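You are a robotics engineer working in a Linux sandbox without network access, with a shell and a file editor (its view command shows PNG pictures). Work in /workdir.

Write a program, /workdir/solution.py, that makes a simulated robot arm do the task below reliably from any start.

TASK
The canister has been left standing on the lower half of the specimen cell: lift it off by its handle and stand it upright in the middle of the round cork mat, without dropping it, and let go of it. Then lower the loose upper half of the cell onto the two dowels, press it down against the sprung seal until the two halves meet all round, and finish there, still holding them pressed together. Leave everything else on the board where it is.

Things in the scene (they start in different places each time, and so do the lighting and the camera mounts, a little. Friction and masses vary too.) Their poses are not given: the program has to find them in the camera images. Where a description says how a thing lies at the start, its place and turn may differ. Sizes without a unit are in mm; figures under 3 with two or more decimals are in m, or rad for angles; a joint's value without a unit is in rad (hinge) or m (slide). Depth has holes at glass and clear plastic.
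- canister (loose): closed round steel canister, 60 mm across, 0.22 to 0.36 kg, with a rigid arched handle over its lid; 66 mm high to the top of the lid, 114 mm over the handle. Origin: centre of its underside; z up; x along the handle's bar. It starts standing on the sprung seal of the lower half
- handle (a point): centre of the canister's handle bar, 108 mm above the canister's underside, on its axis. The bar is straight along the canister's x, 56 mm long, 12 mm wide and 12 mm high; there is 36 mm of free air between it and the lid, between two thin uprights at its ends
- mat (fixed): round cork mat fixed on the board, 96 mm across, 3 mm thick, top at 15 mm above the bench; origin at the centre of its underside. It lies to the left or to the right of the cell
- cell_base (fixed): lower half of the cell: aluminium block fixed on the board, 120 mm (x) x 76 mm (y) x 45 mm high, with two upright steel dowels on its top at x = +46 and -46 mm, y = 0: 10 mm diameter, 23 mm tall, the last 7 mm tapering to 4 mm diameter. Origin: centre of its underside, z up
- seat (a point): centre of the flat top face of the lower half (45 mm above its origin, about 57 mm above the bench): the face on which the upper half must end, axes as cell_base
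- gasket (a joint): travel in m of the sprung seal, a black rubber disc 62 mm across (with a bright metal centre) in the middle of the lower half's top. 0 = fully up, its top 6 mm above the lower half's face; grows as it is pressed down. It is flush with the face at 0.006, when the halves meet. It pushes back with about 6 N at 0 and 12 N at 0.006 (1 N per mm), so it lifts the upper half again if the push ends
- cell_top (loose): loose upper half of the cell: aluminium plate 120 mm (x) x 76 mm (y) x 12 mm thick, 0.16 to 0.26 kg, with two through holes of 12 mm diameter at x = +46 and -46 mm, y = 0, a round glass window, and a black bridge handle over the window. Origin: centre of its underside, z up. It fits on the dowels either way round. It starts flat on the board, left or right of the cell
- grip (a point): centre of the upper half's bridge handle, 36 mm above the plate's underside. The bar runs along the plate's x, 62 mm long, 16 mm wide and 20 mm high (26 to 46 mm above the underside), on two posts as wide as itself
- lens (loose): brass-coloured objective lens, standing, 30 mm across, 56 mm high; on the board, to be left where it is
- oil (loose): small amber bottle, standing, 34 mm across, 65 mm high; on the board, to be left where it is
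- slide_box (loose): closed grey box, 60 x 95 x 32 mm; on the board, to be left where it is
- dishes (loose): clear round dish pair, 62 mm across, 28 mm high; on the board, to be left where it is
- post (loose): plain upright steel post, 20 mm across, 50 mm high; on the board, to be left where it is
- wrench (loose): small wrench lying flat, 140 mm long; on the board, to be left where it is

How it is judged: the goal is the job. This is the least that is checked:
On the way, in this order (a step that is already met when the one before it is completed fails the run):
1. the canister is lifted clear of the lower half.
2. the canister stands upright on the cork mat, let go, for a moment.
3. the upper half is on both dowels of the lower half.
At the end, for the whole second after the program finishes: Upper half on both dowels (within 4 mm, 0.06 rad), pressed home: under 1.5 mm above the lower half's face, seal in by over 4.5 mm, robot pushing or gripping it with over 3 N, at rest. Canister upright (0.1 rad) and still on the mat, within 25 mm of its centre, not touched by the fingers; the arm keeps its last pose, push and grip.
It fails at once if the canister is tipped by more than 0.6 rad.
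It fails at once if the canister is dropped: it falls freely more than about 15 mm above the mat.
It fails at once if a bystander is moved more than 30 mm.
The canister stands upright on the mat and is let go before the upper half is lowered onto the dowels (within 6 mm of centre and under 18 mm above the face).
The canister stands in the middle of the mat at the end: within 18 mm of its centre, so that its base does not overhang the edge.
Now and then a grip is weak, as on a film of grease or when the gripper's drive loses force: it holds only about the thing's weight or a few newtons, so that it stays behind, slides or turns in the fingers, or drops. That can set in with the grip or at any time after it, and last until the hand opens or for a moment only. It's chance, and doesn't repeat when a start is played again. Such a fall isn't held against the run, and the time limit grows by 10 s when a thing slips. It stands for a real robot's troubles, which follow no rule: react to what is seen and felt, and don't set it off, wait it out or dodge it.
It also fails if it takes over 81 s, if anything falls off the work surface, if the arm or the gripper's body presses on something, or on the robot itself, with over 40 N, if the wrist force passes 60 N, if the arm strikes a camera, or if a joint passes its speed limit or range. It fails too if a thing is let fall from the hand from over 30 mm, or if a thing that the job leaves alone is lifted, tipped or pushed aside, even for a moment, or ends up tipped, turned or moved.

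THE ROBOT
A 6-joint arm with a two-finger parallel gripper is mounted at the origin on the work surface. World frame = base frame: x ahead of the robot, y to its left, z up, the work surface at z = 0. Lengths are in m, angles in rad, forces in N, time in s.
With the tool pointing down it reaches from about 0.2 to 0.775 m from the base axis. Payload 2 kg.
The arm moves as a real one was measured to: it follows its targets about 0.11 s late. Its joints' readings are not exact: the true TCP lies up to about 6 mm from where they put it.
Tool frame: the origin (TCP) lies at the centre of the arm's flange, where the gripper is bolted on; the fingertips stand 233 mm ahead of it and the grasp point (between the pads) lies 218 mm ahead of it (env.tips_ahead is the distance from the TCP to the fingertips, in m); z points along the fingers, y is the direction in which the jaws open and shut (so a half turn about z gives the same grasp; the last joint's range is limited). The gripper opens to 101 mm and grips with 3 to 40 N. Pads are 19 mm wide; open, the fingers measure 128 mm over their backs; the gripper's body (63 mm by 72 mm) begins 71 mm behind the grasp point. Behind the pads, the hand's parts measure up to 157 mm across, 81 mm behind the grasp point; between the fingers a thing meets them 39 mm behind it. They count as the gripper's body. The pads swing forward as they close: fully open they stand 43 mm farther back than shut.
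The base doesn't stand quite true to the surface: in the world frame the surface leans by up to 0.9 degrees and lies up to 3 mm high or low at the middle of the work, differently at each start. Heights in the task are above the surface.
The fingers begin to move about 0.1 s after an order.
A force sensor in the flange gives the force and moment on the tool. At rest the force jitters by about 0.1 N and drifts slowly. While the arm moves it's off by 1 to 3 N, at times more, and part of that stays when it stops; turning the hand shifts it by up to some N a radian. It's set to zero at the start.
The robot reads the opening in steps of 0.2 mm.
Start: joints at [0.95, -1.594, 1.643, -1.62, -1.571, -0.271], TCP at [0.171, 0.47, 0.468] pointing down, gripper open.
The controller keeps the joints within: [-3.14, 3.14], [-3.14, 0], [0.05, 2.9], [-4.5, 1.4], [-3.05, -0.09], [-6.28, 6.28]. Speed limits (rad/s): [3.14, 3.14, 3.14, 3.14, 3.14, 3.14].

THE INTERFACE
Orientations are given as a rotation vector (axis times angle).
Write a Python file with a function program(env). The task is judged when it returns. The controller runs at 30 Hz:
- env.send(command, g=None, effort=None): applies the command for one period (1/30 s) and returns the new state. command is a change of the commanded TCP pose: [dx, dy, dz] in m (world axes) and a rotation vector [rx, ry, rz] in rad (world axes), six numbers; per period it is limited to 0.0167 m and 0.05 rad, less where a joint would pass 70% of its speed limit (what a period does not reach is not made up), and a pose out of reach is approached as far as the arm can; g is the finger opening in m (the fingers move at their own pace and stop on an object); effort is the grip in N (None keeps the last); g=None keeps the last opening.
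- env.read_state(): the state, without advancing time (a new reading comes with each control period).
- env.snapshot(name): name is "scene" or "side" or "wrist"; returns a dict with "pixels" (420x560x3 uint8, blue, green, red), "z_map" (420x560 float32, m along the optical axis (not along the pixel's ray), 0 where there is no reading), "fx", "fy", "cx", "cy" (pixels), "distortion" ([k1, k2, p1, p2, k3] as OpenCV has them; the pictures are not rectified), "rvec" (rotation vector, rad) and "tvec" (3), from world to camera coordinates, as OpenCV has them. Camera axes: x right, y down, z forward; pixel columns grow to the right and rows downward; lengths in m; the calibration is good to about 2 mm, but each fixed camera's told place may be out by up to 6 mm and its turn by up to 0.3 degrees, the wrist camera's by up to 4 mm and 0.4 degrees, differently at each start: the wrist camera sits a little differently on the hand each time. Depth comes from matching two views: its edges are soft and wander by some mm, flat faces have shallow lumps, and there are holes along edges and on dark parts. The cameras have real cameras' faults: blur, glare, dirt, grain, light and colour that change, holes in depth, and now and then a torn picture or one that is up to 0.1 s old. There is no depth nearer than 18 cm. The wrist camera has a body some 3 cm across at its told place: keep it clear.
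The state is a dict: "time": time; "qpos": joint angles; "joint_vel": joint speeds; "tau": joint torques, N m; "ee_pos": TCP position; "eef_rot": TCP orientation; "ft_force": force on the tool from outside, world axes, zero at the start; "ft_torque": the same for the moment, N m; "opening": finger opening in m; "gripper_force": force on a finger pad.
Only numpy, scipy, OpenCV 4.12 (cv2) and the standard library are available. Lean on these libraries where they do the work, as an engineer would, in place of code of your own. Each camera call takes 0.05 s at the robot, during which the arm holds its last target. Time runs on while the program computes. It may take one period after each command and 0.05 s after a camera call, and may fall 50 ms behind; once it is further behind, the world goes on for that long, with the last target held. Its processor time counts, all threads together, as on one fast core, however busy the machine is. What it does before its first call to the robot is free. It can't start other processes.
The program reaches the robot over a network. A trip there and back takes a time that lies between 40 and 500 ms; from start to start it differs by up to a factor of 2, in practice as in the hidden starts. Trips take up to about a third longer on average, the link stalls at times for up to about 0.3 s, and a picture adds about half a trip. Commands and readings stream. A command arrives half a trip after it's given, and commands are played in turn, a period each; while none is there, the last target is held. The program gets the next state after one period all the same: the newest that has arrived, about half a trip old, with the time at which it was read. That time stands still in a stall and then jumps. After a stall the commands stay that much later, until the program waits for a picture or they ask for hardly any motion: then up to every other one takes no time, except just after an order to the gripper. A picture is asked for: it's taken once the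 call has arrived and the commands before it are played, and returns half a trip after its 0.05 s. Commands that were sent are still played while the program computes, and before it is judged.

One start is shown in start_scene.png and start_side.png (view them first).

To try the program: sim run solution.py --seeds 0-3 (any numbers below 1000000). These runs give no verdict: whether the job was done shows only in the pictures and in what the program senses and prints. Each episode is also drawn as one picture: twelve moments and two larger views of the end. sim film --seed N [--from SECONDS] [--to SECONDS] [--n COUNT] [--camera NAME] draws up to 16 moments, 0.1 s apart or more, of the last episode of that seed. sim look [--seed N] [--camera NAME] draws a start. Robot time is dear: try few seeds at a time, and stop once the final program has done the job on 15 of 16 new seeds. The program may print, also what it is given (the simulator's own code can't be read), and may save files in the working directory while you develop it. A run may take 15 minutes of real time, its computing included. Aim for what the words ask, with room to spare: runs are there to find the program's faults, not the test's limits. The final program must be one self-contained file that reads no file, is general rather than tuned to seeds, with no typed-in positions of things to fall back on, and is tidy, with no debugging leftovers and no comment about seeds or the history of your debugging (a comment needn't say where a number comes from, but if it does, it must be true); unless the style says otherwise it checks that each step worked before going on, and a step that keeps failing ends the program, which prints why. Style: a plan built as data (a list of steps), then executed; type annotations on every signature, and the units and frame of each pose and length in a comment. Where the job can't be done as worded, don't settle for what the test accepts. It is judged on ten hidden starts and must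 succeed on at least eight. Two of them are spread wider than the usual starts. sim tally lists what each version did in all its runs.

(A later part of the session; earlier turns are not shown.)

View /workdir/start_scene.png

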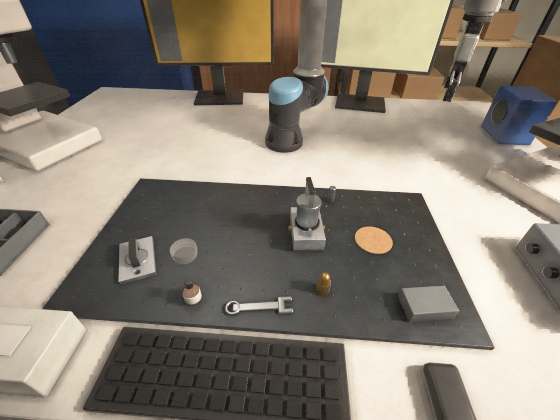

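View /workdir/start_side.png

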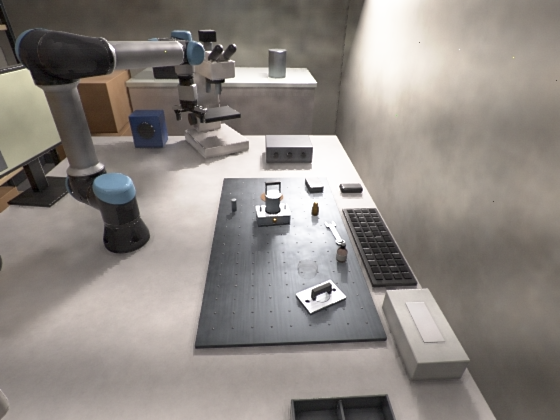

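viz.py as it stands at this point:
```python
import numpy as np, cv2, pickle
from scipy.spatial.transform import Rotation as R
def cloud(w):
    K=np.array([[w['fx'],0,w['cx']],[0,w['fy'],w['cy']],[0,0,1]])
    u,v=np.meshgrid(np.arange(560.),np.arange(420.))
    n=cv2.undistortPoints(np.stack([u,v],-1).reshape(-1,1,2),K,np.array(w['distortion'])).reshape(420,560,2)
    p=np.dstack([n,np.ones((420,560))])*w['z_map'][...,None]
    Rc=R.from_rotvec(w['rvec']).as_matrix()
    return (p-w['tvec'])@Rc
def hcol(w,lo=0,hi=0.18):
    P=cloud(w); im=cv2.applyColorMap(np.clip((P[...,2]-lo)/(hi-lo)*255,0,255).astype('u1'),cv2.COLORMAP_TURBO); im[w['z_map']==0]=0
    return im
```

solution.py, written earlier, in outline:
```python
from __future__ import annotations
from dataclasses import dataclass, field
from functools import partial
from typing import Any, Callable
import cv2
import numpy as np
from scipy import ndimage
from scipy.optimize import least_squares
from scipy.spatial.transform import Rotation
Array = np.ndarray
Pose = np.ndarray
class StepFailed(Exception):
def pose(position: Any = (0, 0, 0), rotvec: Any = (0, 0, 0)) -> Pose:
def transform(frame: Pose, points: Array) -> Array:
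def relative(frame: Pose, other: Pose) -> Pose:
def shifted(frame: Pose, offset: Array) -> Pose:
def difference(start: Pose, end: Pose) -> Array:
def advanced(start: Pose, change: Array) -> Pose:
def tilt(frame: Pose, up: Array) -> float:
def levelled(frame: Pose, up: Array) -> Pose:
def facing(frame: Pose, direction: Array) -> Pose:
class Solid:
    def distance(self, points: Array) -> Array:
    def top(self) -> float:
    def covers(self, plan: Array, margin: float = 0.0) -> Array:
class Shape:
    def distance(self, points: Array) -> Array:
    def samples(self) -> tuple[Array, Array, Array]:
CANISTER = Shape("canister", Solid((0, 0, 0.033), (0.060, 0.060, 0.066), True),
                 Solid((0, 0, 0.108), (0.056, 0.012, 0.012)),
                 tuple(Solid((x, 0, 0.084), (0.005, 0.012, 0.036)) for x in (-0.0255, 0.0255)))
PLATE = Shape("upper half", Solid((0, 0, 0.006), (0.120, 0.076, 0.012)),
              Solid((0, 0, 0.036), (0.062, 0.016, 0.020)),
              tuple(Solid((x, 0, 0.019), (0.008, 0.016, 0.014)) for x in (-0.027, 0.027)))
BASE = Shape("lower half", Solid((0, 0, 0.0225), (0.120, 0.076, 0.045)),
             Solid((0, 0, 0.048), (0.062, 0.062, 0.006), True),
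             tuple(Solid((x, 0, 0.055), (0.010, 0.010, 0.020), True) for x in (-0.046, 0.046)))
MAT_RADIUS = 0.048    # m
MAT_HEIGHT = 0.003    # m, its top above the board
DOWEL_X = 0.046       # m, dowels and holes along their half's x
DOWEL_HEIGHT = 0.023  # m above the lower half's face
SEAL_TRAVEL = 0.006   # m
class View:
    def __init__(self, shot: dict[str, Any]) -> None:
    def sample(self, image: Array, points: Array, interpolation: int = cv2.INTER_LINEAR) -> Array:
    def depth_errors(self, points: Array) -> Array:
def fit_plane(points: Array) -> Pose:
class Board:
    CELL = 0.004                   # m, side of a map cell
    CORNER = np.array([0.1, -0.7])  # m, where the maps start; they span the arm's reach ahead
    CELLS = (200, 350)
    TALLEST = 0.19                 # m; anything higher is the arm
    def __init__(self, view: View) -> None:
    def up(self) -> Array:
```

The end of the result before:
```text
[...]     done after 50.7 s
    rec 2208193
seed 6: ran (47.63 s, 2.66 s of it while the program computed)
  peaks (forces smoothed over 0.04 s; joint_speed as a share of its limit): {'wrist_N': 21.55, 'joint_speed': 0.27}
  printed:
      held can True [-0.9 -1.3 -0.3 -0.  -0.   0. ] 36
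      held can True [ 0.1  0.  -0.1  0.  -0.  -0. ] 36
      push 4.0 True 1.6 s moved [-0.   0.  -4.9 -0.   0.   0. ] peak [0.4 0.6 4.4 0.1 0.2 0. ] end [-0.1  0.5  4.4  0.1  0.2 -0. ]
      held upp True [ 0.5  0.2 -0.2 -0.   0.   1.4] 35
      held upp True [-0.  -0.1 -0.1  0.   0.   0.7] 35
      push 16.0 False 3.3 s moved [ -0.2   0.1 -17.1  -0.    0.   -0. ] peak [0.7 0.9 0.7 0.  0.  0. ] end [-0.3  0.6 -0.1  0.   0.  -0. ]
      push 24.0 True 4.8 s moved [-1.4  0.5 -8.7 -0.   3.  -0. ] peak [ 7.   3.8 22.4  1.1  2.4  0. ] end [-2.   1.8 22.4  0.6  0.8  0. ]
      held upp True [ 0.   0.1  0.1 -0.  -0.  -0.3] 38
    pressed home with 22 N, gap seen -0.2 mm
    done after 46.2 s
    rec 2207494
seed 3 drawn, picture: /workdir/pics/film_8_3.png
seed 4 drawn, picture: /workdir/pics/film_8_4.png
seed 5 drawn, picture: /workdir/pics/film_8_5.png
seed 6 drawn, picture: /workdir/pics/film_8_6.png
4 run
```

View /workdir/pics/film_8_5.png

```bash
cd /workdir; python3 -c "
from viz import *
np.set_printoptions(precision=2,suppress=True,linewidth=200)
sh,l=pickle.load(open('data/r2208193.pkl','rb'))
for c,g,s in l:
    if 29.6<s['time']<31.3: print(round(s['time'],2),g,s['ee_pos']*1000,s['ft_force'],round(s['opening']*1000,1),round(s['gripper_force'],1))
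print([(i,s[0],s[1][:3],round(s[3]['time'],1)) for i,s in enumerate(sh)])
ims=[np.hstack([sh[i][2]['pixels'],hcol(sh[i][2])]) for i in (0,4,10,12,14,16)]
cv2.imwrite('m.png',np.hstack([np.vstack(ims[:3]),np.vstack(ims[3:])]))
"
cat > replay.py <<'E'
from solution import *
import pickle,sys
np.set_printoptions(precision=3,suppress=True,linewidth=200)
for f in sys.argv[1:]:
    sh,l=pickle.load(open(f,'rb')); b=Board(View(sh[0][2])); print(f, b.places(b.extent).min(0), b.places(b.extent).max(0))
    v=View(sh[0][2])
    for s in (CANISTER,PLATE):
        print(' scene',s.name[:3],[(agreement(s,v,fit_depth(s,v,g,ALL_FREEDOMS)).round(2).tolist()) for g in propose(s,b,v,None)])
    near=locate(CANISTER,b,v)[:3,3]; out=[]
    for n,c,w,st in sh[1:]:
        if 'measure' in c[:2] or (n=='scene' and 'find' in c):
            v=View(w); b.refit(v); r=[]
            for s in (CANISTER,PLATE,BASE):
                try:
                    T=locate(s,b,v,near if s is BASE else None); r.append(f'{s.name[:3]} {agreement(s,v,T).prod():.2f}')
                    if s is BASE and n=='wrist': r.append('e%.2f'%fit_edges(v,T,rim(s.body))[1])
                except StepFailed: r.append(s.name[:3]+' --  ')
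            print('  ',n,round(st['time']),*r)
E
python3 replay.py data/r220*.pkl
```

View /workdir/m.png

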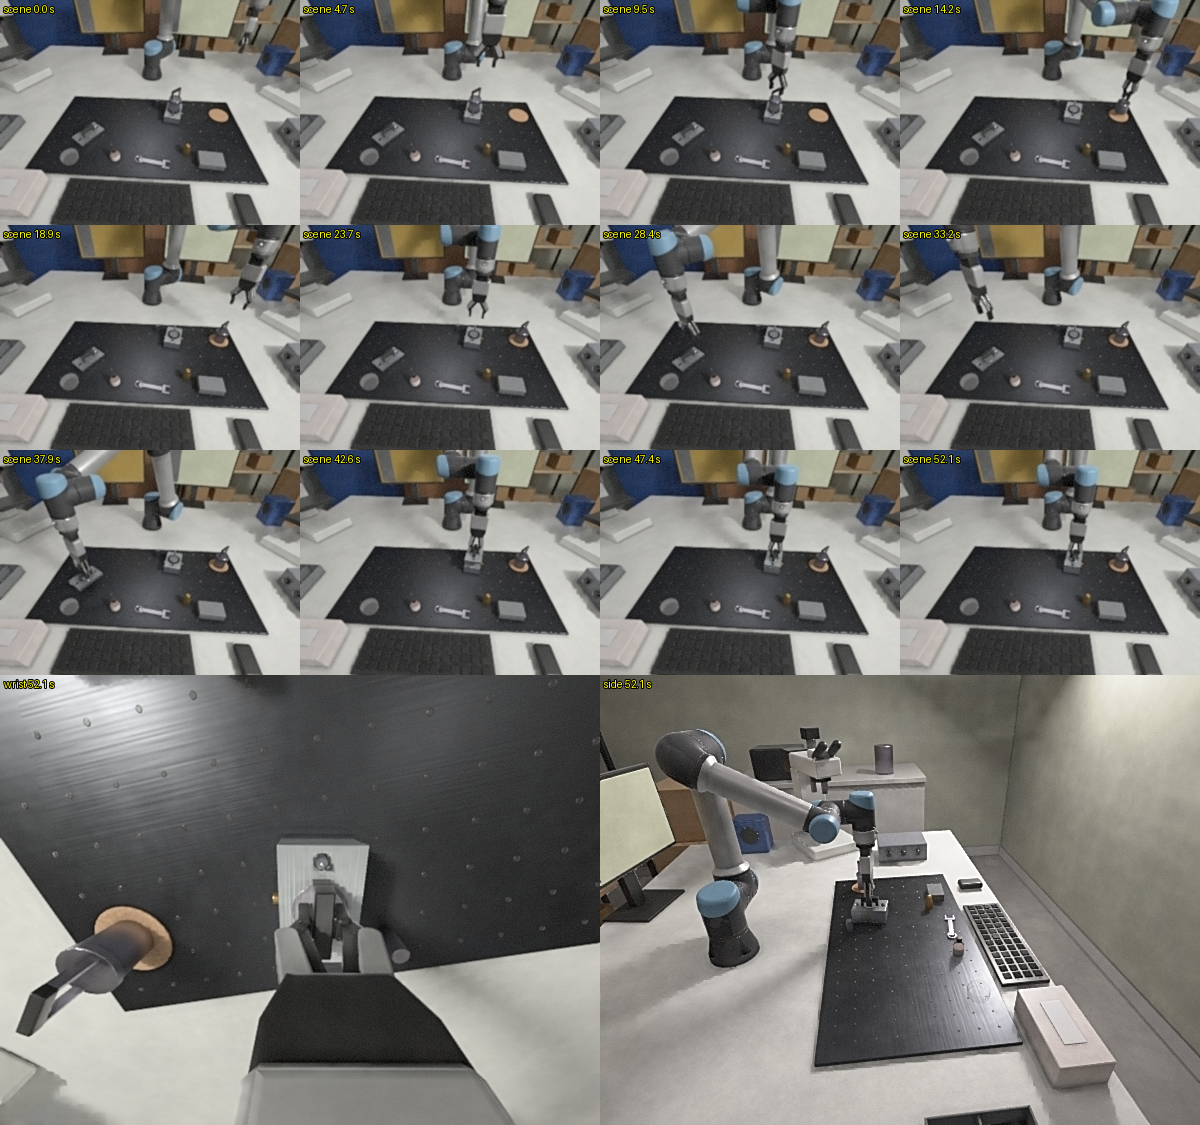

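```text
29.62 None [ 595.05 -265.41  259.31] [ 3.82 -2.95  0.31] 50.1 0.0
29.65 None [ 595.06 -265.41  259.15] [ 3.66 -2.89  0.2 ] 50.1 0.0
29.68 None [ 595.06 -265.41  259.09] [ 3.68 -2.78  0.42] 50.1 0.0
29.7 None [ 595.06 -265.42  259.07] [ 3.74 -2.81  0.34] 50.1 0.0
29.75 0.0 [ 595.07 -265.4   259.05] [ 3.66 -3.05  0.38] 50.1 0.0
29.78 0.0 [ 595.07 -265.42  259.04] [ 3.77 -3.03  0.52] 50.1 0.0
29.82 0.0 [ 595.07 -265.41  259.06] [ 3.86 -2.97  0.44] 50.1 0.0
29.85 0.0 [ 595.07 -265.42  259.05] [ 3.77 -3.2   0.33] 50.1 0.0
29.88 0.0 [ 595.07 -265.42  259.06] [ 3.61 -2.86  0.4 ] 50.1 0.0
29.92 0.0 [ 595.07 -265.41  259.05] [ 3.8  -2.86  0.44] 50.1 0.0
29.94 0.0 [ 595.07 -265.41  259.05] [ 3.75 -3.06  0.64] 48.9 0.0
29.98 0.0 [ 595.07 -265.41  259.06] [ 3.86 -3.08  0.41] 43.8 0.0
30.0 0.0 [ 595.07 -265.42  259.06] [ 3.8  -2.98  0.33] 41.7 0.0
30.03 0.0 [ 595.07 -265.41  259.06] [ 3.69 -3.14  0.32] 37.6 0.0
30.08 0.0 [ 595.07 -265.41  259.05] [ 3.82 -2.94  0.52] 31.2 0.0
30.12 0.0 [ 595.07 -265.42  259.05] [ 3.96 -3.02  0.2 ] 27.0 0.0
30.15 0.0 [ 595.07 -265.4   259.06] [ 3.68 -3.    0.32] 22.7 0.0
30.18 0.0 [ 595.07 -265.41  259.05] [ 3.68 -3.12  0.53] 18.4 0.0
30.22 0.0 [ 595.09 -265.41  259.15] [ 3.16 -2.24  3.12] 15.3 28.6
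30.24 0.0 [ 595.11 -265.43  259.31] [ 3.44 -2.68  2.65] 15.1 37.4
30.27 0.0 [ 595.1  -265.44  259.29] [ 3.62 -2.79  2.78] 15.1 37.2
30.32 0.0 [ 595.11 -265.43  259.29] [ 3.47 -2.84  2.78] 15.1 37.2
30.35 0.0 [ 595.1  -265.43  259.29] [ 3.46 -2.82  2.71] 15.1 37.2
30.38 None [ 595.1  -265.44  259.3 ] [ 3.56 -2.64  2.56] 15.1 37.2
30.4 None [ 595.1  -265.44  259.3 ] [ 3.73 -2.73  2.49] 15.1 37.2
30.45 None [ 595.08 -265.42  259.2 ] [ 4.09 -2.81  0.28] 15.5 17.4
30.48 None [ 595.08 -265.43  259.16] [ 3.8  -2.94  1.06] 15.7 14.5
30.52 None [ 595.09 -265.41  259.16] [ 4.18 -2.93  0.16] 15.7 13.2
30.55 None [ 595.05 -265.41  259.21] [ 3.95 -2.8  -0.84] 15.7 12.9
30.58 None [ 595.03 -265.41  259.48] [ 4.35 -2.37 -0.78] 15.7 12.7
30.62 None [ 595.03 -265.41  260.12] [ 4.19 -2.78 -0.85] 15.7 12.4
30.64 None [ 595.01 -265.43  260.88] [ 4.11 -2.62 -0.81] 15.7 12.0
30.68 None [ 595.01 -265.46  262.72] [ 3.96 -2.33 -1.  ] 15.7 11.1
30.72 None [ 595.01 -265.5   264.66] [ 4.53 -2.53 -1.22] 15.7 10.3
30.75 None [ 595.   -265.56  267.03] [ 4.67 -2.78 -1.43] 15.5 11.1
30.78 None [ 595.01 -265.59  269.8 ] [ 4.09 -3.03 -1.55] 15.5 11.1
30.82 None [ 595.01 -265.63  272.97] [ 4.26 -3.03 -0.95] 15.5 11.1
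30.85 None [ 595.02 -265.66  276.46] [ 4.25 -3.1  -1.19] 15.5 11.1
30.88 None [ 595.03 -265.7   280.27] [ 3.83 -2.9  -0.95] 15.3 11.1
30.92 None [ 595.03 -265.75  284.38] [ 3.73 -3.06 -1.51] 15.1 11.1
30.95 None [ 595.04 -265.82  288.7 ] [ 3.61 -3.1  -1.4 ] 14.9 10.8
30.98 None [ 595.05 -265.87  293.28] [ 3.71 -3.38 -0.04] 8.9 0.0
31.02 None [ 595.05 -265.92  298.03] [ 4.61 -3.22  0.18] 2.1 0.0
31.05 0.05 [ 595.05 -266.    302.89] [ 3.98 -2.91 -0.3 ] 0.2 0.0
31.08 0.05 [ 595.06 -266.06  307.82] [ 3.75 -2.56 -0.26] 0.0 0.0
31.11 0.05 [ 595.04 -266.13  311.52] [ 3.6  -3.46  0.3 ] 0.0 0.0
31.15 0.05 [ 595.04 -266.19  317.7 ] [ 4.35 -2.52  0.86] -0.0 0.0
31.18 0.05 [ 595.05 -266.23  321.19] [ 4.17 -3.01  1.57] -0.0 0.0
31.22 0.05 [ 595.06 -266.28  325.48] [ 3.77 -3.86  1.02] -0.0 0.0
31.25 0.05 [ 595.04 -266.28  327.3 ] [ 3.72 -3.26  0.8 ] 2.1 0.0
31.28 0.05 [ 595.   -266.27  328.17] [ 4.09 -3.2   0.36] 6.0 0.0
[(0, 'scene', ['find_board', 'program', 'program'], 0.4), (1, 'scene', ['search', 'find_mat', 'program'], 0.7), (2, 'wrist', ['view_from_above', 'find_mat', 'program'], 3.0), (3, 'scene', ['search', 'find', 'program'], 3.3), (4, 'wrist', ['view_from_above', 'search', 'find'], 5.8), (5, 'wrist', ['view_from_above', 'measure', 'program'], 7.8), (6, 'wrist', ['measure_held', 'measure_held', 'lift'], 11.6), (7, 'wrist', ['measure_held', 'measure_held', 'put_down'], 14.2), (8, 'wrist', ['view_from_above', 'measure', 'check_canister'], 19.4), (9, 'scene', ['search', 'find', 'program'], 19.7), (10, 'wrist', ['view_from_above', 'measure', 'program'], 22.9), (11, 'scene', ['search', 'find', 'program'], 23.5), (12, 'wrist', ['view_from_above', 'measure', 'program'], 27.7), (13, 'wrist', ['view_from_above', 'measure', 'program'], 34.4), (14, 'wrist', ['measure_held', 'measure_held', 'lift'], 38.9), (15, 'wrist', ['measure_held', 'measure_held', 'thread'], 41.9), (16, 'wrist', ['measure_held', 'measure_held', 'press'], 50.4)]
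data/r2206302.pkl [ 0.28  -0.456] [0.816 0.456]
 scene can [[0.75, 0.94, 0.97], [0.03, 0.05, 0.95], [0.85, 0.0, 0.85]]
 scene upp [[0.84, 0.98, 1.0], [0.82, 0.98, 1.0], [0.14, 0.77, 0.55]]
   scene 3 can 0.54 upp 0.79 low --  
   wrist 5 can 0.98 upp 0.98 low --  
   wrist 16 can 0.89 upp --   low 1.00 e0.98
   scene 16 can 0.50 upp 0.84 low 0.89
   wrist 20 can --   upp 0.92 low 1.00 e1.00
   scene 20 can 0.39 upp 0.89 low 0.83
   wrist 23 can --   upp 0.98 low 1.00 e0.85
data/r2207184.pkl [ 0.28  -0.456] [0.816 0.456]
 scene can [[0.7, 0.72, 1.0], [0.46, 0.05, 0.81]]
 scene upp [[0.56, 0.98, 1.0], [0.2, 0.44, 0.61], [0.7, 0.0, 1.0]]
   scene 5 can 0.52 upp 0.65 low --  
   wrist 7 can 0.92 upp 0.92 low --  
   wrist 18 can 0.96 upp 0.93 low 1.00 e0.94
   scene 18 can 0.36 upp 0.66 low 0.93
   wrist 21 can --   upp 0.94 low 1.00 e1.00
   scene 22 can 0.31 upp 0.67 low 0.91
   wrist 26 can --   upp 0.97 low --  
data/r2207494.pkl [ 0.288 -0.452] [0.82  0.452]
 scene can [[0.39, 0.92, 1.0], [0.13, 0.0, 1.0], [0.07, 0.0, 1.0]]
 scene upp [[0.89, 0.95, 0.98], [0.1, 0.89, 0.17], [0.21, 0.33, 0.66]]
   scene 3 can 0.32 upp 0.78 low --  
   wrist 6 can 0.80 upp 0.94 low --  
   wrist 22 can 0.98 upp --   low --  
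   scene 22 can 0.75 upp 0.80 low 0.94
   wrist 27 can --   upp 0.95 low 1.00 e1.00
   scene 27 can 0.57 upp 0.79 low 0.89
   wrist 30 can --   upp 0.97 low 1.00 e0.82
data/r2208193.pkl [ 0.284 -0.46 ] [0.82  0.456]
 scene can [[0.48, 0.71, 1.0], [0.06, 0.0, 1.0], [0.34, 0.69, 0.97]]
 scene upp [[0.82, 0.95, 0.98], [0.27, 0.57, 0.95], [0.35, 0.05, 1.0]]
   scene 3 can --   upp 0.79 low --  
   wrist 8 can 0.93 upp --   low --  
   wrist 19 can 0.90 upp --   low --  
   scene 20 can 0.58 upp 0.78 low 0.75
   wrist 23 can 0.77 upp --   low 1.00 e1.00
   scene 23 can 0.57 upp 0.70 low 0.86
   wrist 28 can --   upp 0.97 low 0.97 e0.76
   wrist 34 can --   upp 0.97 low 0.98 e0.78
```

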